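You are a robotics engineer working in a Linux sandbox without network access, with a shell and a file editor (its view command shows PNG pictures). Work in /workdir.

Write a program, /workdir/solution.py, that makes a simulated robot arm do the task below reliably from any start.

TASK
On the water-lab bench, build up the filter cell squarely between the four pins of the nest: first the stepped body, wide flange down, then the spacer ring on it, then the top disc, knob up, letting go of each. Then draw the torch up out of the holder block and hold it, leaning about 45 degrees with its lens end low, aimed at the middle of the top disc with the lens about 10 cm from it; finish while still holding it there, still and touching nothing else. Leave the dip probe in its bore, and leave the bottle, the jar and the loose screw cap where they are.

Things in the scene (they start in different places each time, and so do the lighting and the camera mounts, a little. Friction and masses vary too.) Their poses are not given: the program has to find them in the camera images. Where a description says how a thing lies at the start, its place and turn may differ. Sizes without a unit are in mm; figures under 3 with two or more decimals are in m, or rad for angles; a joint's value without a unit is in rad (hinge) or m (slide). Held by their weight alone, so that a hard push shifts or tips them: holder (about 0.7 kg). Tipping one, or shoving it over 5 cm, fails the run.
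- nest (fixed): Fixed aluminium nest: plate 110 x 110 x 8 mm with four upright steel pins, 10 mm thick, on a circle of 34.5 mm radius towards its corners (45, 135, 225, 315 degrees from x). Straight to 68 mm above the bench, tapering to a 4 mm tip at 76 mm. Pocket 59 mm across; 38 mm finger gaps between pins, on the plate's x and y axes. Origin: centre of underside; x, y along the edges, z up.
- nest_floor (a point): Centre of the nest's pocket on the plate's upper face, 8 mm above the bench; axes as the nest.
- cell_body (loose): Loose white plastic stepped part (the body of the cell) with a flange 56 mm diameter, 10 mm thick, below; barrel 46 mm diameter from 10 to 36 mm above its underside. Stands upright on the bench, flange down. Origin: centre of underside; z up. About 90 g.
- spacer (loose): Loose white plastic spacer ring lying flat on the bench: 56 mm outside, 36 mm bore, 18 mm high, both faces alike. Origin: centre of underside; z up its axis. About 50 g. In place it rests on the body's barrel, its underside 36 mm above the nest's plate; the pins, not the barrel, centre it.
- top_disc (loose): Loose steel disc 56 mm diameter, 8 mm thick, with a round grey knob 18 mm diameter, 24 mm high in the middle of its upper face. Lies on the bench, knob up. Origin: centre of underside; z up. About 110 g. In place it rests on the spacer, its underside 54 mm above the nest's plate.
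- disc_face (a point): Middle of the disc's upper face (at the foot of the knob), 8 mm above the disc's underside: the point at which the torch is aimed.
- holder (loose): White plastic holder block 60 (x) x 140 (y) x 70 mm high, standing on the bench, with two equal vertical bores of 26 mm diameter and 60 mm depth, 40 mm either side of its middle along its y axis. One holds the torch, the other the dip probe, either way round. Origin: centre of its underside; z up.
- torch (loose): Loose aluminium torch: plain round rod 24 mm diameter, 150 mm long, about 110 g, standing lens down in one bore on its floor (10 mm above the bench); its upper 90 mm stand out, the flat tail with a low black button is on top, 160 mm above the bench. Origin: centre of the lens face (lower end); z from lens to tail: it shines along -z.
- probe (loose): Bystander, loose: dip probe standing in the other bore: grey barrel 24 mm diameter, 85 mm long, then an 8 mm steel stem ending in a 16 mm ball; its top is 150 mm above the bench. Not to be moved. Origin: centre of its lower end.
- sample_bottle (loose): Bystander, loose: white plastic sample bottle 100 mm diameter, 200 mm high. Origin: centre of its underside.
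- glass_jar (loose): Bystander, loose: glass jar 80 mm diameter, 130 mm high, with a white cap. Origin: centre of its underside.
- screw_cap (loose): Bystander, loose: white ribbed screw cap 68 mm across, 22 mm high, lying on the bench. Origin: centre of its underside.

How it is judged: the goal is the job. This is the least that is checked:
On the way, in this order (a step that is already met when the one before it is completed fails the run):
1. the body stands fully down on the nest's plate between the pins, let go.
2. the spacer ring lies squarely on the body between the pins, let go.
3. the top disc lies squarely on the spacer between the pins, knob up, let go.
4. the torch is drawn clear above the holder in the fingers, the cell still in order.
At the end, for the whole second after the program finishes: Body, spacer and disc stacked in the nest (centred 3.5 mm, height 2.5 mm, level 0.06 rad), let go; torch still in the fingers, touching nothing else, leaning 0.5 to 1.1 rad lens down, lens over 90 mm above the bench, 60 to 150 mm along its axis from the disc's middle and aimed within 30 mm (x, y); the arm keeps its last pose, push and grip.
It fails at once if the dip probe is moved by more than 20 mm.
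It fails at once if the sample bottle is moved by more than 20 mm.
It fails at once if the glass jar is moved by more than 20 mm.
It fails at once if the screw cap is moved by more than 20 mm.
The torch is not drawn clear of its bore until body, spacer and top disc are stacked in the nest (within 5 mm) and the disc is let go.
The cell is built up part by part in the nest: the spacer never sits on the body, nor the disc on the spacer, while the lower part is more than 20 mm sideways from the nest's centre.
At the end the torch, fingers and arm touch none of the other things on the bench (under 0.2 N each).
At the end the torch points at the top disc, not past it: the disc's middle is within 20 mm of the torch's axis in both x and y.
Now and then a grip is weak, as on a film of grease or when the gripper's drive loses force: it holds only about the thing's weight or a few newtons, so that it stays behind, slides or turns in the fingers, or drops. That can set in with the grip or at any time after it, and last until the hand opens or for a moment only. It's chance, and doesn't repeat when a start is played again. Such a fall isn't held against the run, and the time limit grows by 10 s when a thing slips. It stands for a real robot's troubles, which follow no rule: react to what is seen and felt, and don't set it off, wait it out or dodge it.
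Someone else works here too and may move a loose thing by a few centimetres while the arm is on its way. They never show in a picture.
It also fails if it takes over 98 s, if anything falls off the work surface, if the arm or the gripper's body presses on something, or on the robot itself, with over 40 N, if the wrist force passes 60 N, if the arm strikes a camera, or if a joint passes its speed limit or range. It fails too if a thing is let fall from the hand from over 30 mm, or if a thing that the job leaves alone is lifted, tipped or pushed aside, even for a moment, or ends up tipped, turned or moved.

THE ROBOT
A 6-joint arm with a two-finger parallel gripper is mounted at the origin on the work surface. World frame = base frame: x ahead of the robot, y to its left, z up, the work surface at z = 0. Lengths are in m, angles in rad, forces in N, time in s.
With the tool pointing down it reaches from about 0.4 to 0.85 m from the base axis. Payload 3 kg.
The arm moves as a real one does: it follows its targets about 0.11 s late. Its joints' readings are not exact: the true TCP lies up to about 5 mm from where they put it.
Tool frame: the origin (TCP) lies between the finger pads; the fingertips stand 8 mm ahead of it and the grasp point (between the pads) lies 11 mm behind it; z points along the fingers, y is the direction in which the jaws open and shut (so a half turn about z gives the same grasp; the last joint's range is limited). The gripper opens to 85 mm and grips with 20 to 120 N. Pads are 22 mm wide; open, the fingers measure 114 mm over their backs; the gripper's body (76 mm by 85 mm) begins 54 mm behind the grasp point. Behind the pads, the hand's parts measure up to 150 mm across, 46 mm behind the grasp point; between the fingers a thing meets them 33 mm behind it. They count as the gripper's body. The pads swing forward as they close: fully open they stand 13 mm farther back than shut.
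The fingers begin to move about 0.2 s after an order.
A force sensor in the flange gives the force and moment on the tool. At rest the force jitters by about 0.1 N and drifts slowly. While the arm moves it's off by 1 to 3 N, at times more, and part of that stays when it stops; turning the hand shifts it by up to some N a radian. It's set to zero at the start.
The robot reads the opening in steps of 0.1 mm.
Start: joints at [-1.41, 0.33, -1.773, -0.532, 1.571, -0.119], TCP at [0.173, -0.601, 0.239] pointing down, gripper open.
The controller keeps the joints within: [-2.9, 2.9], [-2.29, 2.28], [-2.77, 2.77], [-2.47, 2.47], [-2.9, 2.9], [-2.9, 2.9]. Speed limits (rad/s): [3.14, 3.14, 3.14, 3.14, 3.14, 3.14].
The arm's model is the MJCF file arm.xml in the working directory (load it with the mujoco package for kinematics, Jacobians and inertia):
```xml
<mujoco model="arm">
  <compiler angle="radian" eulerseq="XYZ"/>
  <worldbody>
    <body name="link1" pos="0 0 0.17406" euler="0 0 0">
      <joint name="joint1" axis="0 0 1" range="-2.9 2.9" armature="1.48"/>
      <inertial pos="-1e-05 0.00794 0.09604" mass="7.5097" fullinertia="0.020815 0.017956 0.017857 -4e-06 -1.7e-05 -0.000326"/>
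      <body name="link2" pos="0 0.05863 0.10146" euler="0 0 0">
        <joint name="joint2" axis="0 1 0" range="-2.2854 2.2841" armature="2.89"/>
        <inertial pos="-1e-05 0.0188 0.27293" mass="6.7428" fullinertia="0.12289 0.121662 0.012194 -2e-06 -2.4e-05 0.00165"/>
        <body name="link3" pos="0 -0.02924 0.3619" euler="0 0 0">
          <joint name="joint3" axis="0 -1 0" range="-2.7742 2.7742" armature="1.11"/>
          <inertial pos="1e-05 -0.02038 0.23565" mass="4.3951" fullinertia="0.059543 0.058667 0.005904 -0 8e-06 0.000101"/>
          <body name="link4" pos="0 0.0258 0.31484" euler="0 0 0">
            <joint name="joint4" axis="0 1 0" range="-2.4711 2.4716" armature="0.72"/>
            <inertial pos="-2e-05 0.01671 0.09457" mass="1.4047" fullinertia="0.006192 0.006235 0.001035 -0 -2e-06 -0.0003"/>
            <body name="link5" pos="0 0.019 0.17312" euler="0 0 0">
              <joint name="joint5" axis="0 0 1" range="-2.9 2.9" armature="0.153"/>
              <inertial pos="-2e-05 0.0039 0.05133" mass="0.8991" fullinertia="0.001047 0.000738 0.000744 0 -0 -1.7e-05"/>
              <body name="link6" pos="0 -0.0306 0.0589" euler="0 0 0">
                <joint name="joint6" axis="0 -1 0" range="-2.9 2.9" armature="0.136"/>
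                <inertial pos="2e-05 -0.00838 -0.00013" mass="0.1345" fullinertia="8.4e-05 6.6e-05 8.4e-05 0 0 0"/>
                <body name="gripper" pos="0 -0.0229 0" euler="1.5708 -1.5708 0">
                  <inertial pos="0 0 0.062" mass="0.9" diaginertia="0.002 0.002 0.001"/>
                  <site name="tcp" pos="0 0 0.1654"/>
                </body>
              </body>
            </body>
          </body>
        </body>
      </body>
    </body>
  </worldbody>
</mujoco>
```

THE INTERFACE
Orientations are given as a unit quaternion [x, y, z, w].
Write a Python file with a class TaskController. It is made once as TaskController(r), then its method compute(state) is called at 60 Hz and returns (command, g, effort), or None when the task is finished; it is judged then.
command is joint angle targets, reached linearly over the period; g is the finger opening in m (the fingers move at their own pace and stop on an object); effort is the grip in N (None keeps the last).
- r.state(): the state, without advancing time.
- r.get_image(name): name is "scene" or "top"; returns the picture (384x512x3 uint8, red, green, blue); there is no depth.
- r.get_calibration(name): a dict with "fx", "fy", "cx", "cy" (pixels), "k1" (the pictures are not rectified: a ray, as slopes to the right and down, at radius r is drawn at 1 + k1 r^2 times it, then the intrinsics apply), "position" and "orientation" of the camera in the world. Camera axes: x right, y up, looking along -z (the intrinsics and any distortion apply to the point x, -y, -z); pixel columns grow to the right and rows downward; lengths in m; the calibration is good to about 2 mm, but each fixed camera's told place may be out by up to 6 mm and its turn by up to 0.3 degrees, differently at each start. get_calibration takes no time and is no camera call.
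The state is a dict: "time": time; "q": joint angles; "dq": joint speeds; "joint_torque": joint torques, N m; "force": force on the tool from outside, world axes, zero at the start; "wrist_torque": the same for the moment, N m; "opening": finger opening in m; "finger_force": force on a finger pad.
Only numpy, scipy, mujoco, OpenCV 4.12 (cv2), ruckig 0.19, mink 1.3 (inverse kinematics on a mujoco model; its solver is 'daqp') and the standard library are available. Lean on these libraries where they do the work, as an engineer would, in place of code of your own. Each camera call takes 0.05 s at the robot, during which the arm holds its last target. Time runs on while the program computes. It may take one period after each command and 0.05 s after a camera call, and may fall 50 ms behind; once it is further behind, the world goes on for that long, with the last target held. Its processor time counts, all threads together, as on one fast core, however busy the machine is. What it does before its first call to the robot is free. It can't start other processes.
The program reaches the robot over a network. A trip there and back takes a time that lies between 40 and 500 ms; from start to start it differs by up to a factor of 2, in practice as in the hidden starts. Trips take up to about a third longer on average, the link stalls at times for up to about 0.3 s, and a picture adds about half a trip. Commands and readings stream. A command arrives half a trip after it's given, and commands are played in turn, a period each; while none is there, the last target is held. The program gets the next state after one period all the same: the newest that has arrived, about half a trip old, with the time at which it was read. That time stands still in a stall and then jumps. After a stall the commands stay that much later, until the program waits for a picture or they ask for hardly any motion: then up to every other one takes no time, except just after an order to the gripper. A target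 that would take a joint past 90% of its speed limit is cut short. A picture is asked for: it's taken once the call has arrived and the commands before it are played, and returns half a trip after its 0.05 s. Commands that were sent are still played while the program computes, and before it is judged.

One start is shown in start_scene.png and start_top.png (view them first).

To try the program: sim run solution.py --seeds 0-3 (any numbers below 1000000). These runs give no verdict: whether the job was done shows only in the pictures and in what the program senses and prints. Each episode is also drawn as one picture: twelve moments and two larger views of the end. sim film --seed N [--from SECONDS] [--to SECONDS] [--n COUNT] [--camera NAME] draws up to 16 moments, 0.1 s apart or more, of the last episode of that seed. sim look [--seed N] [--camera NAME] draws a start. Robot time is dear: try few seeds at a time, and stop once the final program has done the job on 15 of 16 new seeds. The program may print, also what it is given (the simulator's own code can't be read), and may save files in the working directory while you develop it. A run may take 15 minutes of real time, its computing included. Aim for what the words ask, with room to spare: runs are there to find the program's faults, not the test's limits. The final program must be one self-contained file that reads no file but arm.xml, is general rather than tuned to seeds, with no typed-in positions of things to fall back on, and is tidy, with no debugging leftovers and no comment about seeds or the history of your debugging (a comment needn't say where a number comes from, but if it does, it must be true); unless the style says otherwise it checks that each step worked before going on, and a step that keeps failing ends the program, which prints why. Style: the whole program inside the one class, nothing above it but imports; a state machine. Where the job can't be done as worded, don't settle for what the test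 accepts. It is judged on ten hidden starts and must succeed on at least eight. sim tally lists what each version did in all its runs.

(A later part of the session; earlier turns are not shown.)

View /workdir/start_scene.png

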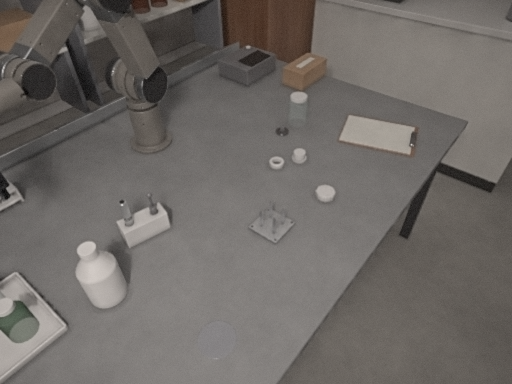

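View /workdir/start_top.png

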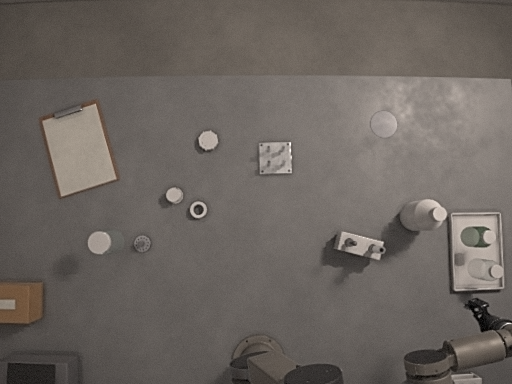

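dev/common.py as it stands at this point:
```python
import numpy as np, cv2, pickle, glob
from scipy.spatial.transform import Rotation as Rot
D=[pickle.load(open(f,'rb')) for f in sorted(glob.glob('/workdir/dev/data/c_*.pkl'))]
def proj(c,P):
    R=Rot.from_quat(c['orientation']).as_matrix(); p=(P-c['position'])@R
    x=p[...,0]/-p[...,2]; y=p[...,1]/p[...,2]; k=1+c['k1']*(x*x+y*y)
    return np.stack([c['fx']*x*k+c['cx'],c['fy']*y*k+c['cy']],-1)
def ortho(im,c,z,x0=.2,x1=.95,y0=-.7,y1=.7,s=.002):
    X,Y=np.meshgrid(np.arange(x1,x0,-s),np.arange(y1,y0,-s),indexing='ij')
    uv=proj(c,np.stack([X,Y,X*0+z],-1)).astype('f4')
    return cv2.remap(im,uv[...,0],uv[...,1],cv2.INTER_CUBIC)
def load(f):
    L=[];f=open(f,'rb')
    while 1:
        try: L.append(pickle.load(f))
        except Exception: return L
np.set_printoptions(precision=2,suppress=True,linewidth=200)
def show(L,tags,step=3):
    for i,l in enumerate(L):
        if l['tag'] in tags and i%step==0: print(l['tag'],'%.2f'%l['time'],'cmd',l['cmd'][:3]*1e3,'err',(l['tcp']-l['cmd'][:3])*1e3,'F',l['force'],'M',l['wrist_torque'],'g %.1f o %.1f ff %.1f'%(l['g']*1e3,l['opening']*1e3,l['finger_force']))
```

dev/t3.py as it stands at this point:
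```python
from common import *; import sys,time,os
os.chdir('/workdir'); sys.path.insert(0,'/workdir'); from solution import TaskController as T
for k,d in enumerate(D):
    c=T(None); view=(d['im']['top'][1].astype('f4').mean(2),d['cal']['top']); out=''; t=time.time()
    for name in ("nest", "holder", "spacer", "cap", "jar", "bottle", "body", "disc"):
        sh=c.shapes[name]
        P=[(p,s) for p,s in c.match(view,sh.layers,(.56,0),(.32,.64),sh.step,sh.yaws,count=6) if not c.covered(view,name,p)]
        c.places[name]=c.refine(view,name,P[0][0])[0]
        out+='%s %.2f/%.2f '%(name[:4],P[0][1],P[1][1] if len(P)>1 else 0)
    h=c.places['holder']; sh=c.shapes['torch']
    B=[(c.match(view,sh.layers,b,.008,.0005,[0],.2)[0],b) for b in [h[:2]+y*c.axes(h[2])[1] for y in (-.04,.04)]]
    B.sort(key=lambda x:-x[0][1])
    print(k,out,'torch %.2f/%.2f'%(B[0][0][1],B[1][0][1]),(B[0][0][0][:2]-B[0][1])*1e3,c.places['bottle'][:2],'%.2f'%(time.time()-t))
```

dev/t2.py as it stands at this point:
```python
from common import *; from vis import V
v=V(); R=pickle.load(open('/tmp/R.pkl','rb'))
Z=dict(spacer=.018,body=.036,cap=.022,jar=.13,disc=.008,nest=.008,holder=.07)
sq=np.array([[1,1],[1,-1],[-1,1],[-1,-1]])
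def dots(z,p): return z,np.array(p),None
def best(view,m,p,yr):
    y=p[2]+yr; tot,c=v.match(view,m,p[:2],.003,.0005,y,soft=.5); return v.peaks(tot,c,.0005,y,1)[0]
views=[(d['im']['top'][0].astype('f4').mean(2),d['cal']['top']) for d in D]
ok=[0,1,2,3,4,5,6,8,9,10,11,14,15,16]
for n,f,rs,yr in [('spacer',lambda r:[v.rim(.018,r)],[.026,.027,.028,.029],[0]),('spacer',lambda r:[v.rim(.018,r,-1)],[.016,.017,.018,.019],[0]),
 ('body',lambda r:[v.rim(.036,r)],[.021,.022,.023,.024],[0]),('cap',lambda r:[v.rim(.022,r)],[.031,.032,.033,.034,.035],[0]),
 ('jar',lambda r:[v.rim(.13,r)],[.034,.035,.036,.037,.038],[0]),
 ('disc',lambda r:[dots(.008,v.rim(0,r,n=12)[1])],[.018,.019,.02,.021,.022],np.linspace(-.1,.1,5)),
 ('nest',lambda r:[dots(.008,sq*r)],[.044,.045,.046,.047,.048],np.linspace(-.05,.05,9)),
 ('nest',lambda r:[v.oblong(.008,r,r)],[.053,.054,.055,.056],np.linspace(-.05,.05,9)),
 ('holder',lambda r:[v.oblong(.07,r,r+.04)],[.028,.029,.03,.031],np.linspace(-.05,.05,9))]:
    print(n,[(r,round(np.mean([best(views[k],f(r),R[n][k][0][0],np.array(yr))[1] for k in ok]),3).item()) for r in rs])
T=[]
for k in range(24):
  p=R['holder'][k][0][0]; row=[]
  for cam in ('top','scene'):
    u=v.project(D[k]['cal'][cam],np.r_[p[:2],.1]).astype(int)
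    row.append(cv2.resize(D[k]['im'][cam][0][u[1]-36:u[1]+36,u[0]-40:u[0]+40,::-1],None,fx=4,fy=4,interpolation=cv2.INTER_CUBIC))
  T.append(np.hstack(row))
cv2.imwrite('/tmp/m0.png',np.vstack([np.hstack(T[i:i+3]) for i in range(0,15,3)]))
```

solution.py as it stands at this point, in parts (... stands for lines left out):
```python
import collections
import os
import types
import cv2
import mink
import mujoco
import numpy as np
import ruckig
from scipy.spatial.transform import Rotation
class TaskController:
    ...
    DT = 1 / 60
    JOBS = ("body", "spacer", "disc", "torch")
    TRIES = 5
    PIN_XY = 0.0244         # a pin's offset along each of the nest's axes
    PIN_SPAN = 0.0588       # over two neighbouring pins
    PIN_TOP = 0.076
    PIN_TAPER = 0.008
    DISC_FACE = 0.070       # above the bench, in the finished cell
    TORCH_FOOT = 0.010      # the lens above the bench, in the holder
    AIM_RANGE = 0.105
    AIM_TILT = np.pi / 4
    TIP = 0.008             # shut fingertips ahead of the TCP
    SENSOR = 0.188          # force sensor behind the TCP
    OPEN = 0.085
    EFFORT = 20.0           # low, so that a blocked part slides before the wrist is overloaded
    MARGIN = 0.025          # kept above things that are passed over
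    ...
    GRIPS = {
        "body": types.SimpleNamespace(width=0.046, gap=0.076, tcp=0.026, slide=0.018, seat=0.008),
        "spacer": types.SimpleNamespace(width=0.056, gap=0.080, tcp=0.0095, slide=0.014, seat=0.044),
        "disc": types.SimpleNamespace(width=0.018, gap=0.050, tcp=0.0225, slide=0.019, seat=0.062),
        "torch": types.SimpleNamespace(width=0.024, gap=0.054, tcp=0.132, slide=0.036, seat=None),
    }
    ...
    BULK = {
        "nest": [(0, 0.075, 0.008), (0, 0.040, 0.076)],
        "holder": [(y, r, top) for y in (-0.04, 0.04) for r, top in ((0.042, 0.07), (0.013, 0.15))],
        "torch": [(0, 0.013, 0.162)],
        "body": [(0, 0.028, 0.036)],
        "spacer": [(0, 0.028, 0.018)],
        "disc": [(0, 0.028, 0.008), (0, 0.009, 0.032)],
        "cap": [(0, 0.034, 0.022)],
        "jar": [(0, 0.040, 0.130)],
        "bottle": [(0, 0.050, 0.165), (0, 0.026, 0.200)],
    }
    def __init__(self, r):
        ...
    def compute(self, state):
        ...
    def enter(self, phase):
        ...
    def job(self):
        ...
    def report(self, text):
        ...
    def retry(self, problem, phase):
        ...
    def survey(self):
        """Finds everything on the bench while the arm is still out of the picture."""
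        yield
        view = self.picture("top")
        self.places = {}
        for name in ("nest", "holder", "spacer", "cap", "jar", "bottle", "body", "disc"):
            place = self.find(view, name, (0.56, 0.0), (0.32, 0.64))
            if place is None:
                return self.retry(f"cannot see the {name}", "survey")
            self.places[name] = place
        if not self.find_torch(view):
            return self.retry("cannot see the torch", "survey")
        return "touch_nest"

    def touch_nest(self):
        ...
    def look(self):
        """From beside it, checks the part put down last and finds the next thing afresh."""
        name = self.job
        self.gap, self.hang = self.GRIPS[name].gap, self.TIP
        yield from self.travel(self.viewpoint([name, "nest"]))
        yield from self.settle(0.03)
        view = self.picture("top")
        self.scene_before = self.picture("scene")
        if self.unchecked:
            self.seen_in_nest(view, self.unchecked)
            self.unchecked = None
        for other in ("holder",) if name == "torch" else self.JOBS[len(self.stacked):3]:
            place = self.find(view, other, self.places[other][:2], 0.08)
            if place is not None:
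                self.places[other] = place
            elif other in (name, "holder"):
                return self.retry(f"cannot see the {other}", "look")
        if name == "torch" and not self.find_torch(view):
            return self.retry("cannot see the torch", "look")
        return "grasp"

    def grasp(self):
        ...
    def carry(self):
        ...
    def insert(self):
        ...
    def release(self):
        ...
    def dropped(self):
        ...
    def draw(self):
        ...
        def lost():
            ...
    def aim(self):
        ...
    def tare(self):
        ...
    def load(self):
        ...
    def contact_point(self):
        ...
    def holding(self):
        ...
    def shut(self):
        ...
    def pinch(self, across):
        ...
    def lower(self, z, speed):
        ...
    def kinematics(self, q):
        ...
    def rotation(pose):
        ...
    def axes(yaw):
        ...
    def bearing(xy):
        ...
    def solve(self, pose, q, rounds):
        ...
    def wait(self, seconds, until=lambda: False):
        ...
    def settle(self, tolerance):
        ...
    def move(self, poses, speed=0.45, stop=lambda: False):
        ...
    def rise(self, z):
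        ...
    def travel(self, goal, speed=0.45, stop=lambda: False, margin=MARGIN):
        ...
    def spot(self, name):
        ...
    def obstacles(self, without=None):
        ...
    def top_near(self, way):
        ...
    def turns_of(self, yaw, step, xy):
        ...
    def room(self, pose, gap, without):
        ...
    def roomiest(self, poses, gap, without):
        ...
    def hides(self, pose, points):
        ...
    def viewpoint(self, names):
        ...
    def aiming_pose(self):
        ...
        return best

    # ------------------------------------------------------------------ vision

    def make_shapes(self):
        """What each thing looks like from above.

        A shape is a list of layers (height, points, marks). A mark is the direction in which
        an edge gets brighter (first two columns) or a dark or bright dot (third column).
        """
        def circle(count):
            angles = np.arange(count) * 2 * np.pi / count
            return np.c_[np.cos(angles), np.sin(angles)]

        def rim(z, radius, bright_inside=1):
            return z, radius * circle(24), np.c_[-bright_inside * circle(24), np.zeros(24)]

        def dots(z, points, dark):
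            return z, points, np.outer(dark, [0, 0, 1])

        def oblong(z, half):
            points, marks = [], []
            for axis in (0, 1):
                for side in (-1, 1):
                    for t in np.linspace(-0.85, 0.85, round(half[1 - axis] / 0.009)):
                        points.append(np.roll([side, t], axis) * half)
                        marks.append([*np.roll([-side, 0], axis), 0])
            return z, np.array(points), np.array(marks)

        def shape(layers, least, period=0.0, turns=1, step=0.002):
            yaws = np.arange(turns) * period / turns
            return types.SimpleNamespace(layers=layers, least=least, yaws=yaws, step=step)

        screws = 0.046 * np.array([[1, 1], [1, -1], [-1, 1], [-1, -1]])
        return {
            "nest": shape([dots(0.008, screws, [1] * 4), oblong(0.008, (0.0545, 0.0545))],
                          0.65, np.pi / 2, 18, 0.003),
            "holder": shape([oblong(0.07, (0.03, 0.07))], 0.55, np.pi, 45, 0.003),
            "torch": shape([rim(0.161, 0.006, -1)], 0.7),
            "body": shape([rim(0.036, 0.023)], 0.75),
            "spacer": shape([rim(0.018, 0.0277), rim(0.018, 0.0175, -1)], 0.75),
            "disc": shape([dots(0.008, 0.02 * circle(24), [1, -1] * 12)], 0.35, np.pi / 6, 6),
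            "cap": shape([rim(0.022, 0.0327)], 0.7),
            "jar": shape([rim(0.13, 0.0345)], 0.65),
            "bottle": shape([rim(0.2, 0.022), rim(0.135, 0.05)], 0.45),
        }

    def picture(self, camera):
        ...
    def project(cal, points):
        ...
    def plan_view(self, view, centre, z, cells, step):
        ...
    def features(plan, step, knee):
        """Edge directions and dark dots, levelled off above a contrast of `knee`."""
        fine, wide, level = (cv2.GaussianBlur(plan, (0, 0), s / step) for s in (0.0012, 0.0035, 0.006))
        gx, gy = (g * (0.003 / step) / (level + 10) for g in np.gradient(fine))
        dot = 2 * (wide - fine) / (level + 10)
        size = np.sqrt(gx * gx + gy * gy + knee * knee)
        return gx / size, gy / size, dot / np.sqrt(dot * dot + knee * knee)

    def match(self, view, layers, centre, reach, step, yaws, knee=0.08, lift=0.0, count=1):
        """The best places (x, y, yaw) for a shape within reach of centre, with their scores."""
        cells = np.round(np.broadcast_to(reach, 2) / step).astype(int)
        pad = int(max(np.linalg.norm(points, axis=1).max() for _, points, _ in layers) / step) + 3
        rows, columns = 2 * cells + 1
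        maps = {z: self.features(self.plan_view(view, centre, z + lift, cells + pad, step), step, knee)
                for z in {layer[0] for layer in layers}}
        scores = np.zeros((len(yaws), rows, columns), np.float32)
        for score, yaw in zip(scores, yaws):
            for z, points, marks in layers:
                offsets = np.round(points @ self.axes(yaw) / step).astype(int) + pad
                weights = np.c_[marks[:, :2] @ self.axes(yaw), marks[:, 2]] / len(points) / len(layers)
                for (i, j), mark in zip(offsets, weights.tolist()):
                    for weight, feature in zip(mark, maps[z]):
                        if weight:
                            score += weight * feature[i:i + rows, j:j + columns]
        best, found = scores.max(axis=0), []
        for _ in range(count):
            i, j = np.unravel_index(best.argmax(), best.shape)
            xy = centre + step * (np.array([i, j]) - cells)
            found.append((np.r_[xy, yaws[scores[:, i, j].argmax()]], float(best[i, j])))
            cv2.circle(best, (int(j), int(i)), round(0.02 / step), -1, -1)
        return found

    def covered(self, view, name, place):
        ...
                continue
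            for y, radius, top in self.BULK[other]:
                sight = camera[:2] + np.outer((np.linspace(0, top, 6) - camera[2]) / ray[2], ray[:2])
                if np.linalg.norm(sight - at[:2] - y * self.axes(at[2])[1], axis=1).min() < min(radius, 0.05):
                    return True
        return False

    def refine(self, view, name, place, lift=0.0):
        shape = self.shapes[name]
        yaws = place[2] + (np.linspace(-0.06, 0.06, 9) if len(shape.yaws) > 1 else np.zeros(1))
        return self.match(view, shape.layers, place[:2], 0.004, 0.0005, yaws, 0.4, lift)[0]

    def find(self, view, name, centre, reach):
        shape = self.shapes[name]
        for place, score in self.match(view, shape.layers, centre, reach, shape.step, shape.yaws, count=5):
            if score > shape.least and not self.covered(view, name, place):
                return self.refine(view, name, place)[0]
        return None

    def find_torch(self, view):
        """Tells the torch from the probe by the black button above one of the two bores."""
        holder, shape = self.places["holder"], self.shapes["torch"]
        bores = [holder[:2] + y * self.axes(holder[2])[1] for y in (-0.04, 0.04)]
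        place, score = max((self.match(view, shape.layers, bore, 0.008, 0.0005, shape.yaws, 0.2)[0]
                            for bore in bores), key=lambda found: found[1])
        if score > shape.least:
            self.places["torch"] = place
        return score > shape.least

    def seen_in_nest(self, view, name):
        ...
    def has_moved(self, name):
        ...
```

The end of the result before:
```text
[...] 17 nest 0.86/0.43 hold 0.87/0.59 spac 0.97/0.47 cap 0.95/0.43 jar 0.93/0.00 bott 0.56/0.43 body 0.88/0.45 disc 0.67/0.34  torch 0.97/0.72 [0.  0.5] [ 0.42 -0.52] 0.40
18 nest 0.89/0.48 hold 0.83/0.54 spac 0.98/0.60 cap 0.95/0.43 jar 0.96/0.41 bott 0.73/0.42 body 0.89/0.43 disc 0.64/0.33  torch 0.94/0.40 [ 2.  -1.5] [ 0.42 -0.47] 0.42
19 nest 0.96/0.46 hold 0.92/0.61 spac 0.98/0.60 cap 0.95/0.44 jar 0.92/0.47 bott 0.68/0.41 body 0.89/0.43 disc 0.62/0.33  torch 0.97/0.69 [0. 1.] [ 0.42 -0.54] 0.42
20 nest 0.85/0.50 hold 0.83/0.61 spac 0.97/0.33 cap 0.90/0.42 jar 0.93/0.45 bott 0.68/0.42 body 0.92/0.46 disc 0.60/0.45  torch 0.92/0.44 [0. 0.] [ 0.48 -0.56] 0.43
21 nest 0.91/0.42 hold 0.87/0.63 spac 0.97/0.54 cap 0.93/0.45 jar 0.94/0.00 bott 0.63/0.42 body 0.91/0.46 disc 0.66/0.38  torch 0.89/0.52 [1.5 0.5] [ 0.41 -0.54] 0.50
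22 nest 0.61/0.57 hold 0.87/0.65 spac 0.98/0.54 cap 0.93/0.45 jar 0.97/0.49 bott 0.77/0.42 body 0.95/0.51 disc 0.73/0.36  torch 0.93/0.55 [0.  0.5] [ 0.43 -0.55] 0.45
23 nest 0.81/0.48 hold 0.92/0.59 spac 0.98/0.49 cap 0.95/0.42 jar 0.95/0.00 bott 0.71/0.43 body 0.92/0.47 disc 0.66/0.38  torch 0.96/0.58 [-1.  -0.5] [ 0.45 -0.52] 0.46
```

```bash
cd /workdir; python - <<'E'
s=open('solution.py').read()
a=s.index("    def refine(self"); b=s.index("    def find_torch")
s=s[:a]+'''    def find(self, view, name, centre, reach, second_view=None):
        """A thing's place (x, y, yaw) or None: a coarse search, a closer one, then a fine fit."""
        shape, found = self.shapes[name], []
        nudges = np.linspace(-0.06, 0.06, 7) if len(shape.yaws) > 1 else np.zeros(1)
        for place, _ in self.match(view, shape.layers, centre, reach, shape.step, shape.yaws, count=6):
            if len(found) < 3 and not self.covered(view, name, place):
                place, score = self.match(view, shape.layers, place[:2], 0.003, 0.001, place[2] + nudges)[0]
                if second_view:
                    score += self.match(second_view, shape.layers, place[:2], 0.016, 0.002, place[2:])[0][1]
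                found.append((score, place))
        self.dbg = sorted([f[0] for f in found])[::-1]
        score, place = max(found, key=lambda entry: entry[0], default=(0.0, None))
        if score < shape.least:
            return None
        return self.match(view, shape.layers, place[:2], 0.002, 0.0005, place[2] + nudges / 2, 0.4)[0][0]

'''+s[b:]
open('solution.py','w').write(s)
E
cat > dev/t3.py <<'E'
from common import *; import sys,time,os
os.chdir('/workdir'); sys.path.insert(0,'/workdir'); from solution import TaskController as T
for k,d in enumerate(D):
    c=T(None); view=(d['im']['top'][1].astype('f4').mean(2),d['cal']['top']); sv=(d['im']['scene'][1].astype('f4').mean(2),d['cal']['scene']); out=''; t=time.time()
    for name in ("nest", "holder", "spacer", "cap", "jar", "bottle", "body", "disc"):
        c.places[name]=c.find(view,name,(.56,0),(.32,.64),sv if name=='bottle' else None)
        out+='%s %.2f/%.2f '%(name[:4],*(c.dbg+[0])[:2])
    h=c.places['holder']; sh=c.shapes['torch']; t=time.time()-t
    for kn in (.2,.6):
      B=[(c.match(view,sh.layers,b,.005,.0005,[0],kn)[0],b) for b in [h[:2]+y*c.axes(h[2])[1] for y in (-.04,.04)]]
      B.sort(key=lambda x:-x[0][1]); out+='torch %.2f/%.2f '%(B[0][0][1],B[1][0][1])
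    print(k,out,(B[0][0][0][:2]-B[0][1])*1e3,c.places['bottle'][:2],'%.2f'%t)
E
cd dev; OMP_NUM_THREADS=1 python t3.py
```

```text
0 nest 0.97/0.47 hold 0.91/0.60 spac 0.98/0.51 cap 0.93/0.40 jar 0.97/0.48 bott 1.13/0.45 body 0.95/0.00 disc 0.75/0.37 torch 0.96/0.49 torch 0.77/0.29  [ 1.5 -1. ] [ 0.43 -0.49] 0.53
1 nest 0.98/0.47 hold 0.76/0.57 spac 0.98/0.56 cap 0.95/0.45 jar 0.97/0.48 bott 1.35/0.48 body 0.92/0.46 disc 0.77/0.39 torch 0.95/0.42 torch 0.71/0.22  [1. 1.] [ 0.48 -0.48] 0.54
2 nest 0.94/0.55 hold 0.91/0.66 spac 0.98/0.55 cap 0.96/0.44 jar 0.97/0.51 bott 1.40/0.45 body 0.96/0.47 disc 0.74/0.40 torch 0.93/0.54 torch 0.66/0.30  [-0.5 -0.5] [ 0.39 -0.48] 0.55
3 nest 0.96/0.50 hold 0.96/0.67 spac 0.98/0.33 cap 0.94/0.42 jar 0.96/0.43 bott 1.26/0.55 body 0.94/0.48 disc 0.76/0.42 torch 0.93/0.48 torch 0.66/0.24  [ 0.5 -1. ] [ 0.4  -0.56] 0.54
4 nest 0.97/0.47 hold 0.89/0.71 spac 0.98/0.51 cap 0.95/0.45 jar 0.96/0.49 bott 1.36/0.55 body 0.95/0.48 disc 0.73/0.37 torch 0.94/0.54 torch 0.69/0.32  [-1.  0.] [ 0.46 -0.52] 0.54
5 nest 0.95/0.49 hold 0.95/0.68 spac 0.98/0.57 cap 0.93/0.43 jar 0.98/0.49 bott 1.45/0.57 body 0.95/0.47 disc 0.71/0.43 torch 0.92/0.48 torch 0.64/0.22  [ 0.  -2.5] [ 0.46 -0.53] 0.54
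6 nest 0.97/0.48 hold 0.91/0.63 spac 0.98/0.41 cap 0.93/0.44 jar 0.95/0.00 bott 0.50/0.43 body 0.94/0.43 disc 0.58/0.36 torch 0.95/0.49 torch 0.74/0.25  [ 1.  -0.5] [ 0.39 -0.49] 0.56
7 nest 0.96/0.48 hold 0.93/0.59 spac 0.97/0.52 cap 0.92/0.41 jar 0.95/0.39 bott 0.92/0.44 body 0.92/0.45 disc 0.76/0.35 torch 0.93/0.56 torch 0.67/0.27  [1.  0.5] [ 0.41 -0.52] 0.53
8 nest 0.98/0.44 hold 0.92/0.67 spac 0.98/0.57 cap 0.96/0.41 jar 0.91/0.40 bott 1.25/0.44 body 0.93/0.52 disc 0.78/0.36 torch 0.96/0.35 torch 0.77/0.21  [ 1.5 -1.5] [ 0.45 -0.55] 0.54
9 nest 0.94/0.49 hold 0.91/0.74 spac 0.98/0.53 cap 0.93/0.43 jar 0.97/0.47 bott 1.41/0.49 body 0.93/0.45 disc 0.84/0.44 torch 0.96/0.28 torch 0.75/0.12  [0.5 0.5] [ 0.38 -0.48] 0.44
10 nest 0.94/0.49 hold 0.94/0.67 spac 0.98/0.50 cap 0.95/0.42 jar 0.96/0.48 bott 1.17/0.42 body 0.93/0.46 disc 0.70/0.37 torch 0.93/0.52 torch 0.65/0.25  [ 0.5 -0.5] [ 0.4 -0.5] 0.40
11 nest 0.95/0.42 hold 0.94/0.69 spac 0.98/0.35 cap 0.94/0.45 jar 0.94/0.00 bott 0.61/0.47 body 0.94/0.00 disc 0.85/0.43 torch 0.92/0.62 torch 0.64/0.34  [1. 0.] [ 0.4  -0.56] 0.43
12 nest 0.97/0.50 hold 0.93/0.64 spac 0.98/0.53 cap 0.93/0.46 jar 0.91/0.43 bott 1.14/0.52 body 0.91/0.51 disc 0.76/0.35 torch 0.95/0.55 torch 0.73/0.29  [-0.5 -0.5] [ 0.47 -0.53] 0.40
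13 nest 0.98/0.47 hold 0.97/0.70 spac 0.98/0.53 cap 0.94/0.49 jar 0.92/0.00 bott 1.35/0.44 body 0.92/0.48 disc 0.73/0.37 torch 0.94/0.53 torch 0.69/0.26  [ 0.5 -0.5] [ 0.42 -0.55] 0.49
14 nest 0.92/0.43 hold 0.91/0.67 spac 0.97/0.57 cap 0.93/0.43 jar 0.97/0.44 bott 1.28/0.55 body 0.94/0.51 disc 0.77/0.34 torch 0.93/0.36 torch 0.67/0.21  [-1.   0.5] [ 0.46 -0.53] 0.55
15 nest 0.97/0.44 hold 0.94/0.66 spac 0.98/0.48 cap 0.94/0.46 jar 0.93/0.40 bott 1.27/0.44 body 0.90/0.48 disc 0.82/0.39 torch 0.96/0.82 torch 0.76/0.49  [0.  0.5] [ 0.5  -0.48] 0.57
16 nest 0.94/0.43 hold 0.91/0.64 spac 0.97/0.54 cap 0.94/0.43 jar 0.96/0.45 bott 1.35/0.44 body 0.92/0.46 disc 0.62/0.42 torch 0.94/0.26 torch 0.69/0.12  [1. 0.] [ 0.35 -0.51] 0.58
17 nest 0.96/0.44 hold 0.90/0.66 spac 0.98/0.48 cap 0.95/0.42 jar 0.91/0.00 bott 1.16/0.53 body 0.89/0.46 disc 0.71/0.34 torch 0.97/0.60 torch 0.81/0.36  [0.  0.5] [ 0.42 -0.52] 0.54
18 nest 0.96/0.47 hold 0.86/0.59 spac 0.98/0.63 cap 0.95/0.41 jar 0.96/0.44 bott 1.09/0.45 body 0.90/0.45 disc 0.71/0.34 torch 0.94/0.40 torch 0.70/0.24  [ 2.  -1.5] [ 0.42 -0.47] 0.52
19 nest 0.98/0.47 hold 0.94/0.66 spac 0.98/0.60 cap 0.95/0.46 jar 0.92/0.48 bott 1.28/0.48 body 0.89/0.44 disc 0.68/0.36 torch 0.97/0.65 torch 0.81/0.40  [0. 1.] [ 0.42 -0.54] 0.53
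20 nest 0.92/0.45 hold 0.91/0.64 spac 0.98/0.35 cap 0.91/0.39 jar 0.94/0.46 bott 1.24/0.47 body 0.93/0.48 disc 0.73/0.44 torch 0.92/0.44 torch 0.63/0.20  [0. 0.] [ 0.48 -0.56] 0.55
21 nest 0.96/0.42 hold 0.92/0.67 spac 0.98/0.56 cap 0.94/0.47 jar 0.94/0.00 bott 1.13/0.45 body 0.91/0.46 disc 0.77/0.41 torch 0.89/0.51 torch 0.57/0.29  [1.  0.5] [ 0.41 -0.54] 0.51
22 nest 0.97/0.56 hold 0.92/0.70 spac 0.99/0.55 cap 0.93/0.45 jar 0.97/0.49 bott 1.41/0.42 body 0.95/0.55 disc 0.81/0.35 torch 0.93/0.55 torch 0.66/0.37  [0.  0.5] [ 0.43 -0.55] 0.53
23 nest 0.99/0.45 hold 0.96/0.62 spac 0.98/0.50 cap 0.96/0.42 jar 0.95/0.00 bott 1.32/0.50 body 0.93/0.52 disc 0.74/0.39 torch 0.96/0.58 torch 0.75/0.32  [-1.  -0.5] [ 0.45 -0.52] 0.56
```

```bash
cd /workdir; python - <<'E'
s=open('solution.py').read()
s=s.replace('''        A shape is a list of layers (height, points, marks). A mark is the direction in which
        an edge gets brighter (first two columns) or a dark or bright dot (third column).
''','''        A shape is a list of layers (height, points, kind, marks). For a "step", the marks are
        the directions in which an edge gets brighter; for an "edge", the same, but either side
        may be the brighter one; for a "dot", 1 where it is dark and -1 where it is bright.
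''')
s=s.replace('''        def rim(z, radius, bright_inside=1):
            return z, radius * circle(24), np.c_[-bright_inside * circle(24), np.zeros(24)]

        def dots(z, points, dark):
            return z, points, np.outer(dark, [0, 0, 1])

        def oblong(z, half):''','''        def rim(z, radius, bright_inside=1, kind="step"):
            return z, radius * circle(24), kind, -bright_inside * circle(24)

        def dots(z, points, dark):
            return z, points, "dot", np.array(dark)[:, None]

        def oblong(z, half, kind="step"):''')
s=s.replace('''marks.append([*np.roll([-side, 0], axis), 0])
            return z, np.array(points), np.array(marks)''','''marks.append(np.roll([-side, 0], axis))
            return z, np.array(points), kind, np.array(marks)''')
s=s.replace('''shape([rim(0.2, 0.022), rim(0.135, 0.05)], 0.45)''','''shape([rim(z, radius, kind="edge") for z, radius in
                             ((0.2, 0.022), (0.135, 0.05), (0.0, 0.05))], 0.1)''')
s=s.replace('''        return gx / size, gy / size, dot / np.sqrt(dot * dot + knee * knee)
''','''        faint = gx * gx + gy * gy + knee * knee / 8
        return {"step": (gx / size, gy / size),
                "edge": ((gx * gx - gy * gy) / faint, 2 * gx * gy / faint),
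                "dot": (dot / np.sqrt(dot * dot + knee * knee),)}
''')
s=s.replace("np.linalg.norm(points, axis=1).max() for _, points, _ in layers)","np.linalg.norm(layer[1], axis=1).max() for layer in layers)")
s=s.replace('''            for z, points, marks in layers:''','''            for z, points, kind, marks in layers:''')
s=s.replace('''                weights = np.c_[marks[:, :2] @ self.axes(yaw), marks[:, 2]] / len(points) / len(layers)
                for (i, j), mark in zip(offsets, weights.tolist()):
                    for weight, feature in zip(mark, maps[z]):
                        if weight:
                            score += weight * feature[i:i + rows, j:j + columns]
''','''                if kind != "dot":
                    nx, ny = (marks @ self.axes(yaw)).T
                    marks = np.c_[nx, ny] if kind == "step" else np.c_[nx * nx - ny * ny, 2 * nx * ny]
                for (i, j), weights in zip(offsets, (marks / len(points) / len(layers)).tolist()):
                    for weight, feature in zip(weights, maps[z][kind]):
                        score += weight * feature[i:i + rows, j:j + columns]
''')
s=s.replace("bore, 0.008, 0.0005, shape.yaws, 0.2)","bore, 0.005, 0.0005, shape.yaws, 0.6)").replace("shape([rim(0.161, 0.006, -1)], 0.7)","shape([rim(0.161, 0.006, -1)], 0.45)")
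s=s.replace("0.35, np.pi / 6, 6)","0.47, np.pi / 6, 6)").replace("0.55, np.pi, 45","0.62, np.pi, 45")
open('solution.py','w').write(s)
E
cd dev; cat > t4.py <<'E'
from common import *; import sys,time,os
os.chdir('/workdir'); sys.path.insert(0,'/workdir'); from solution import TaskController as T
c=T(None); L=c.shapes['bottle'].layers
V=[((d['im']['top'][1].astype('f4').mean(2),d['cal']['top']),(d['im']['scene'][1].astype('f4').mean(2),d['cal']['scene'])) for d in D]
P=[]
for k,(view,sv) in enumerate(V):
    c=T(None); out=''
    for name in ("nest", "holder", "spacer", "cap", "jar"): c.places[name]=c.find(view,name,(.56,0),(.32,.64))
    for s in (None,sv):
        p=c.find(view,'bottle',(.56,0),(.32,.64),s); out+=' %s %.2f/%.2f'%(p,*(c.dbg+[0])[:2])
    print(k,out); P.append(p)
z,pts,kd,m=L[1]
for zz in (.11,.12,.13,.14,.15,.16): print(zz,np.mean([c.match(V[k][0],[L[0],(zz,pts,kd,m)],P[k][:2],.005,.001,[0])[0][1] for k in range(24)]))
E
python t4.py
```

```text
0  [ 0.43 -0.49  0.  ] 0.67/0.35 [ 0.43 -0.49  0.  ] 1.06/0.41
1  [ 0.48 -0.48  0.  ] 0.74/0.29 [ 0.48 -0.48  0.  ] 1.22/0.39
2  [ 0.39 -0.48  0.  ] 0.73/0.29 [ 0.39 -0.48  0.  ] 1.29/0.36
3  [ 0.4  -0.56  0.  ] 0.62/0.38 [ 0.4  -0.56  0.  ] 1.08/0.52
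4  [ 0.46 -0.52  0.  ] 0.67/0.31 [ 0.46 -0.52  0.  ] 1.16/0.40
5  [ 0.46 -0.53  0.  ] 0.74/0.34 [ 0.46 -0.53  0.  ] 1.25/0.52
6  [ 0.39 -0.49  0.  ] 0.49/0.36 [ 0.39 -0.49  0.  ] 0.84/0.43
7  [ 0.41 -0.52  0.  ] 0.58/0.37 [ 0.41 -0.52  0.  ] 0.95/0.43
8  [ 0.45 -0.55  0.  ] 0.60/0.35 [ 0.45 -0.55  0.  ] 1.10/0.39
9  [ 0.38 -0.48  0.  ] 0.70/0.30 [ 0.38 -0.48  0.  ] 1.24/0.42
10  [ 0.4 -0.5  0. ] 0.73/0.33 [ 0.4 -0.5  0. ] 1.17/0.45
11  [ 0.4  -0.56  0.  ] 0.55/0.33 [ 0.4  -0.56  0.  ] 0.96/0.51
12  [ 0.47 -0.53  0.  ] 0.62/0.44 [ 0.47 -0.53  0.  ] 1.10/0.58
13  [ 0.42 -0.55  0.  ] 0.62/0.29 [ 0.42 -0.55  0.  ] 1.18/0.33
14  [ 0.46 -0.53  0.  ] 0.66/0.33 [ 0.46 -0.53  0.  ] 1.14/0.42
15  [ 0.5  -0.48  0.  ] 0.61/0.29 [ 0.5  -0.48  0.  ] 1.13/0.41
16  [ 0.35 -0.51  0.  ] 0.67/0.32 [ 0.35 -0.51  0.  ] 1.17/0.38
17  [ 0.42 -0.52  0.  ] 0.60/0.39 [ 0.42 -0.52  0.  ] 1.14/0.49
18  [ 0.42 -0.47  0.  ] 0.68/0.00 [ 0.42 -0.47  0.  ] 1.15/0.00
19  [ 0.42 -0.54  0.  ] 0.63/0.41 [ 0.42 -0.54  0.  ] 1.16/0.56
20  [ 0.48 -0.56  0.  ] 0.64/0.34 [ 0.48 -0.56  0.  ] 1.13/0.44
21  [ 0.41 -0.54  0.  ] 0.58/0.44 [ 0.41 -0.54  0.  ] 1.10/0.47
22  [ 0.43 -0.55  0.  ] 0.70/0.37 [ 0.43 -0.55  0.  ] 1.23/0.42
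23  [ 0.45 -0.53  0.  ] 0.63/0.31 [ 0.45 -0.53  0.  ] 1.17/0.35
0.11 0.6407208032906055
0.12 0.7637682358423868
0.13 0.7866615131497383
0.14 0.7061951843400797
0.15 0.5776889361441135
0.16 0.5251318663358688
```

```bash
cd /workdir; python - <<'E'
s=open('solution.py').read()
s=s.replace("((0.2, 0.022), (0.135, 0.05), (0.0, 0.05))], 0.1)","((0.2, 0.022), (0.126, 0.05), (0.0, 0.05))], 0.65)")
s=s.replace('''        view = self.picture("top")
        self.places = {}''','''        view, side = self.picture("top"), self.picture("scene")
        self.places = {}''')
s=s.replace("(0.56, 0.0), (0.32, 0.64))\n","(0.56, 0.0), (0.32, 0.64), side if name == \"bottle\" else None)\n")
open('solution.py','w').write(s)
E
mkdir -p dev/logs; cat > dev/wrap.py <<'E'
import pickle, time, numpy as np
exec(open('/workdir/solution.py').read())
Base=TaskController
class TaskController(Base):
    def __init__(s,r):
        super().__init__(r); s.id='%06d'%(time.time_ns()//1000%1000000); print('LOG',s.id)
        s.f=open('/workdir/dev/logs/%s.pkl'%s.id,'wb'); s.trace=''
    def compute(s,st):
        out=super().compute(st)
        pickle.dump(dict(st,tag=s.phase,job=s.JOBS[min(len(s.stacked),3)],cmd=s.pose.copy(),tcp=s.tcp,g=s.gap,zero=s.zero,hang=s.hang),s.f); s.f.flush()
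        return out
    def picture(s,cam):
        im=s.r.get_image(cam); cal=s.r.get_calibration(cam)
        pickle.dump(dict(tag='pic',phase=s.phase,job=s.job,time=s.state['time'],cam=cam,im=im,cal=cal,places={k:v.copy() for k,v in s.places.items()},shift=s.shift.copy(),cmd=s.pose.copy(),hang=s.hang,q=s.state['q']),s.f)
        return im.astype(np.float32).mean(axis=2),cal
E
cat > dev/run.sh <<'E'
#!/bin/bash
cd /workdir; sim run dev/wrap.py --seeds $1 > /tmp/out.txt; cat /tmp/out.txt >> dev/all.txt
awk '/^seed [0-9]+:/{s=$2; sub(":","",s)} /LOG/{system("mv dev/logs/"$2".pkl dev/logs/s"s".pkl")}' /tmp/out.txt
grep -v -e LOG -e printed: /tmp/out.txt | sed 's/peaks (.*limit)//'
E
chmod +x dev/run.sh; dev/run.sh 0-1
```

```text
seed 0: ran (64.14 s, 0.3 s of it while the program computed)
  : {'wrist_N': 36.88, 'joint_speed': 0.46}
     10.8 s  nest felt [2.6 3.5] mm from where it is seen
     13.3 s  alike 0.19
     13.3 s  the body seems to have been moved; trying again
     15.2 s  alike 0.91
     27.7 s  body stopped 0.0 mm above its seat
     30.0 s  body in nest [-1.  4.] 0.69
     31.3 s  alike 1.00
     39.0 s  spacer stopped 0.1 mm above its seat
     41.0 s  spacer in nest [-2.  1.] 0.87
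     42.2 s  alike 0.57
     42.2 s  the disc seems to have been moved; trying again
     44.2 s  alike 0.99
     51.7 s  disc stopped 0.1 mm above its seat
     53.9 s  disc in nest [ 1. -1.] 0.65
     55.1 s  alike 0.99
     62.8 s  the cell is built and the torch is aimed
seed 1: ran (60.03 s, 0.32 s of it while the program computed)
  : {'wrist_N': 28.94, 'joint_speed': 0.45}
     10.3 s  nest felt [ 5.3 -4.1] mm from where it is seen
     12.4 s  alike 0.99
     21.7 s  body stopped -0.0 mm above its seat
     23.9 s  body in nest [ 2. -2.] 0.85
     25.0 s  alike 0.32
     25.0 s  the spacer seems to have been moved; trying again
     27.1 s  alike 0.99
     34.9 s  spacer stopped -0.0 mm above its seat
     37.0 s  spacer in nest [0. 0.] 0.94
     38.2 s  alike 0.20
     38.2 s  the disc seems to have been moved; trying again
     41.0 s  alike 1.00
     48.6 s  disc stopped 0.0 mm above its seat
     50.4 s  disc in nest [ 0. -2.] 0.75
     51.7 s  alike 0.98
     58.7 s  the cell is built and the torch is aimed
seed 0 drawn, picture: /workdir/pics/film_28_0.png
seed 1 drawn, picture: /workdir/pics/film_28_1.png
2 run
```

View /workdir/pics/film_28_0.png

```bash
cd /workdir/dev; cat > pics.py <<'E'
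from common import *; import sys
def P(seed): return [l for l in load(f'/workdir/dev/logs/s{seed}.pkl') if l['tag']=='pic']
if __name__=='__main__':
    T=[]
    for p in P(sys.argv[1])[2:]:
        im=p['im'][...,::-1].copy(); im=im[90:300,70:440] if p['cam']=='top' else im[70:280,60:430]
        im=np.ascontiguousarray(im); cv2.putText(im,'%.1f %s %s'%(p['time'],p['phase'],p['job']),(3,12),0,.45,(0,255,255)); T.append(im)
    while len(T)%5: T.append(T[0]*0)
    cv2.imwrite('/tmp/m0.png',np.vstack([np.hstack(T[i:i+5]) for i in range(0,len(T),5)]))
E
python pics.py 0
cat > an.py <<'E'
from common import *; import sys,itertools
for sd in sys.argv[1:]:
  L=[l for l in load(f'/workdir/dev/logs/s{sd}.pkl') if l['tag']!='pic']; print('seed',sd)
  for (tag,job),g in itertools.groupby(L,lambda l:(l['tag'],l['job'])):
    g=list(g); F=np.array([l['force']-l['zero'][:3] for l in g])
    print('  %-10s %-6s %5.1f +%4.1f  maxFxy %.1f Fz %.1f..%.1f  open %.1f..%.1f ff %.1f..%.1f'%(tag,job,g[0]['time'],g[-1]['time']-g[0]['time'],np.linalg.norm(F[:,:2],axis=1).max(),F[:,2].min(),F[:,2].max(),min(l['opening'] for l in g)*1e3,max(l['opening'] for l in g)*1e3,min(l['finger_force'] for l in g),max(l['finger_force'] for l in g)))
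E
python an.py 0 1
```

View /tmp/m0.png

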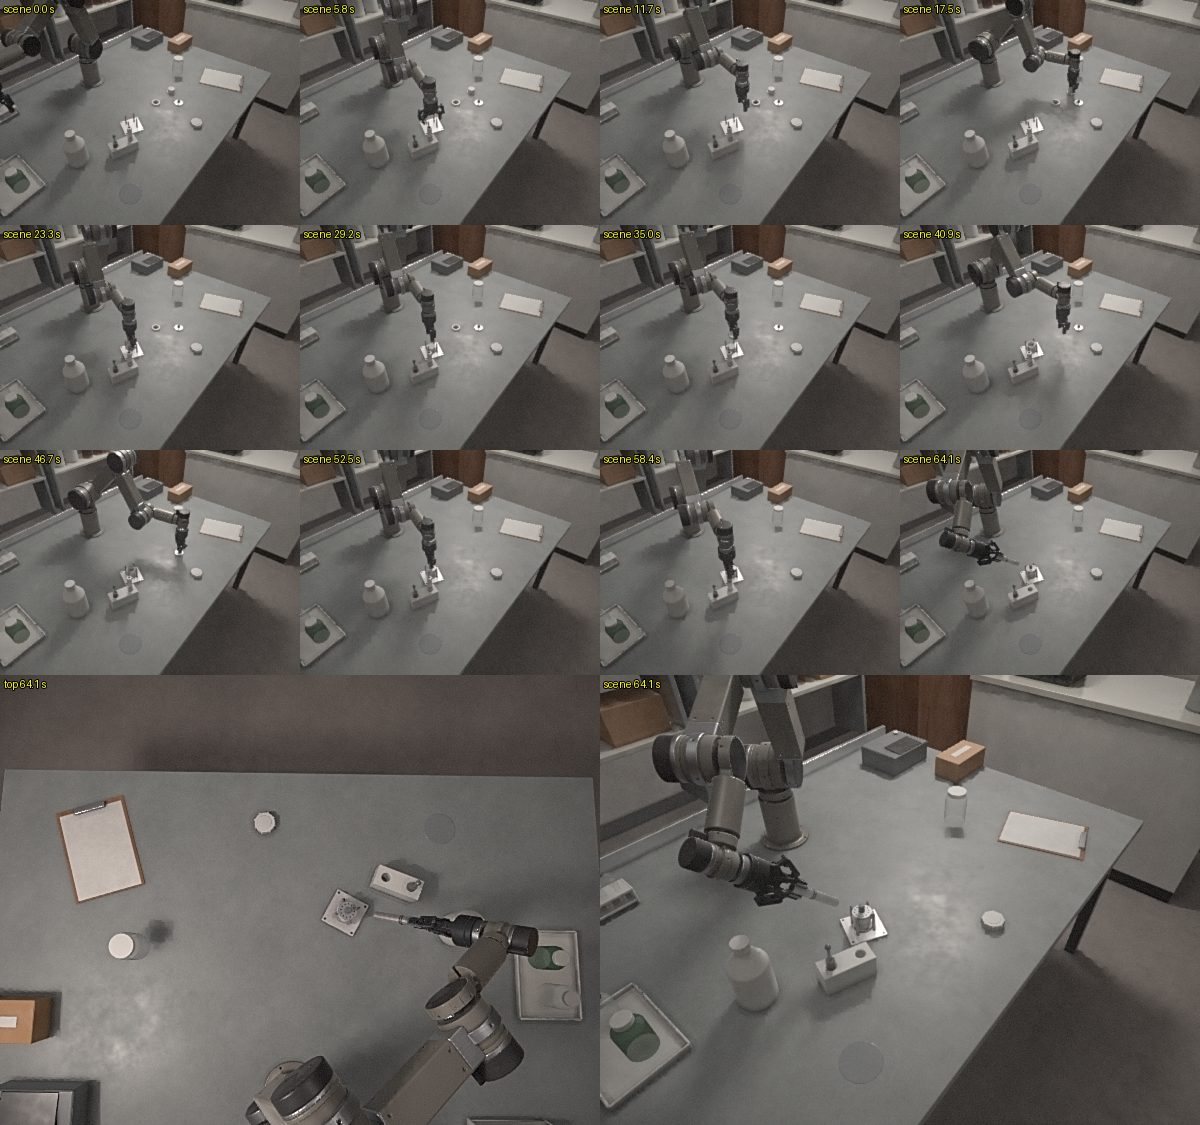

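```text
seed 0
  survey     body     0.0 + 0.0  maxFxy 0.0 Fz 0.0..0.0  open 85.3..85.3 ff 0.0..0.0
  touch_nest body     0.0 +10.8  maxFxy 25.0 Fz -10.1..12.1  open 57.9..85.3 ff 0.0..22.3
  look       body    10.8 + 1.3  maxFxy 2.7 Fz -2.4..1.7  open 64.9..85.1 ff 0.0..0.0
  grasp      body    12.1 + 1.2  maxFxy 2.1 Fz -1.0..1.2  open 76.0..76.0 ff 0.0..0.0
  look       body    13.3 + 0.8  maxFxy 2.5 Fz -1.1..2.8  open 76.0..76.0 ff 0.0..0.0
  grasp      body    14.2 + 3.2  maxFxy 2.2 Fz -1.6..4.0  open 45.2..76.0 ff 0.0..20.5
  carry      body    17.4 + 2.8  maxFxy 4.0 Fz -3.7..1.4  open 45.2..45.2 ff 20.5..20.8
  insert     body    20.2 + 7.5  maxFxy 26.9 Fz -1.1..28.1  open 45.2..45.2 ff 20.7..23.9
  release    body    27.7 + 1.2  maxFxy 6.1 Fz -2.1..4.1  open 45.2..60.1 ff 0.0..21.4
  look       spacer  28.9 + 1.0  maxFxy 3.1 Fz -0.8..1.9  open 60.1..79.9 ff 0.0..0.0
  grasp      spacer  30.0 + 3.4  maxFxy 6.1 Fz -0.7..17.9  open 55.2..79.9 ff 0.0..20.5
  carry      spacer  33.4 + 2.0  maxFxy 3.6 Fz -2.2..5.3  open 55.2..55.2 ff 20.5..21.5
  insert     spacer  35.4 + 3.6  maxFxy 2.4 Fz -0.7..9.3  open 55.2..55.2 ff 21.4..22.1
  release    spacer  39.0 + 1.0  maxFxy 3.9 Fz -0.9..12.0  open 55.2..70.0 ff 0.0..22.3
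  look       disc    40.1 + 1.0  maxFxy 2.3 Fz -0.3..1.6  open 50.0..70.0 ff 0.0..0.0
  grasp      disc    41.0 + 1.1  maxFxy 2.6 Fz -0.6..1.8  open 50.0..50.0 ff 0.0..0.0
  look       disc    42.2 + 0.9  maxFxy 2.8 Fz -0.9..1.3  open 50.0..50.0 ff 0.0..0.0
  grasp      disc    43.1 + 3.3  maxFxy 3.4 Fz -1.1..5.1  open 16.9..50.0 ff 0.0..22.2
  carry      disc    46.4 + 2.2  maxFxy 2.8 Fz -3.9..5.2  open 16.9..16.9 ff 21.6..22.2
  insert     disc    48.6 + 3.0  maxFxy 2.9 Fz -0.7..11.1  open 16.9..16.9 ff 21.6..22.6
  release    disc    51.7 + 0.9  maxFxy 4.0 Fz -0.0..15.6  open 16.9..31.9 ff 0.0..23.0
  look       torch   52.6 + 1.4  maxFxy 2.8 Fz -0.3..3.0  open 31.9..54.0 ff 0.0..0.0
  grasp      torch   53.9 + 3.3  maxFxy 2.3 Fz -1.2..3.6  open 23.4..54.0 ff 0.0..21.4
  draw       torch   57.3 + 2.3  maxFxy 2.2 Fz -4.7..2.3  open 23.4..23.4 ff 20.8..21.4
  aim        torch   59.5 + 2.9  maxFxy 7.9 Fz -3.9..0.9  open 23.4..23.4 ff 21.0..21.0
  done       torch   62.8 + 0.0  maxFxy 6.8 Fz -0.3..-0.3  open 23.4..23.4 ff 21.0..21.0
seed 1
  survey     body     0.0 + 0.0  maxFxy 0.0 Fz 0.0..0.0  open 85.3..85.3 ff 0.0..0.0
  touch_nest body     0.0 +10.2  maxFxy 31.9 Fz -5.2..6.5  open 61.3..85.3 ff 0.0..15.4
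  look       body    10.3 + 1.0  maxFxy 2.5 Fz -1.9..1.5  open 76.0..85.1 ff 0.0..0.0
  grasp      body    11.3 + 3.2  maxFxy 3.3 Fz -1.6..5.2  open 45.2..76.0 ff 0.0..20.4
  carry      body    14.6 + 2.3  maxFxy 4.0 Fz -3.1..1.8  open 45.2..45.2 ff 20.3..20.8
  insert     body    16.9 + 4.8  maxFxy 7.9 Fz -1.1..9.1  open 45.2..45.2 ff 20.8..21.6
  release    body    21.7 + 1.1  maxFxy 2.4 Fz -2.2..9.9  open 45.2..60.1 ff 0.0..21.7
  look       spacer  22.8 + 1.0  maxFxy 2.4 Fz -1.0..2.0  open 60.1..79.9 ff 0.0..0.0
  grasp      spacer  23.9 + 1.1  maxFxy 2.4 Fz -1.5..1.4  open 79.9..79.9 ff 0.0..0.0
  look       spacer  25.0 + 0.9  maxFxy 2.8 Fz -2.3..1.8  open 79.9..79.9 ff 0.0..0.0
  grasp      spacer  25.9 + 3.0  maxFxy 5.2 Fz -1.5..16.8  open 55.2..79.9 ff 0.0..20.8
  carry      spacer  29.0 + 2.4  maxFxy 2.6 Fz -4.2..2.5  open 55.2..55.2 ff 20.7..21.5
  insert     spacer  31.4 + 3.5  maxFxy 3.0 Fz -0.7..11.0  open 55.2..55.2 ff 21.4..22.1
  release    spacer  34.9 + 1.0  maxFxy 2.9 Fz -1.0..11.6  open 55.2..70.0 ff 0.0..22.2
  look       disc    35.9 + 1.1  maxFxy 3.0 Fz -1.3..1.9  open 50.0..70.0 ff 0.0..0.0
  grasp      disc    37.0 + 1.2  maxFxy 2.7 Fz -1.1..2.4  open 50.0..50.0 ff 0.0..0.0
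  look       disc    38.2 + 1.2  maxFxy 2.4 Fz -1.5..1.1  open 50.0..50.0 ff 0.0..0.0
  grasp      disc    39.5 + 3.7  maxFxy 3.0 Fz -1.3..8.3  open 16.9..50.0 ff 0.0..21.9
  carry      disc    43.2 + 2.5  maxFxy 2.5 Fz -3.6..1.9  open 16.9..16.9 ff 21.5..21.8
  insert     disc    45.7 + 2.9  maxFxy 2.7 Fz -0.4..11.0  open 16.9..16.9 ff 21.5..22.5
  release    disc    48.6 + 0.8  maxFxy 3.1 Fz -0.0..11.8  open 16.9..31.9 ff 0.0..22.5
  look       torch   49.4 + 0.9  maxFxy 2.9 Fz -0.3..1.9  open 31.9..54.0 ff 0.0..0.0
  grasp      torch   50.4 + 3.4  maxFxy 3.6 Fz -2.1..2.6  open 23.4..54.0 ff 0.0..19.7
  draw       torch   53.8 + 2.4  maxFxy 2.6 Fz -4.9..0.1  open 23.4..23.4 ff 19.6..20.3
  aim        torch   56.2 + 2.2  maxFxy 5.4 Fz -4.9..-0.3  open 23.4..23.4 ff 20.2..20.4
  done       torch   58.7 + 0.0  maxFxy 4.4 Fz -2.2..-2.2  open 23.4..23.4 ff 20.4..20.4
```

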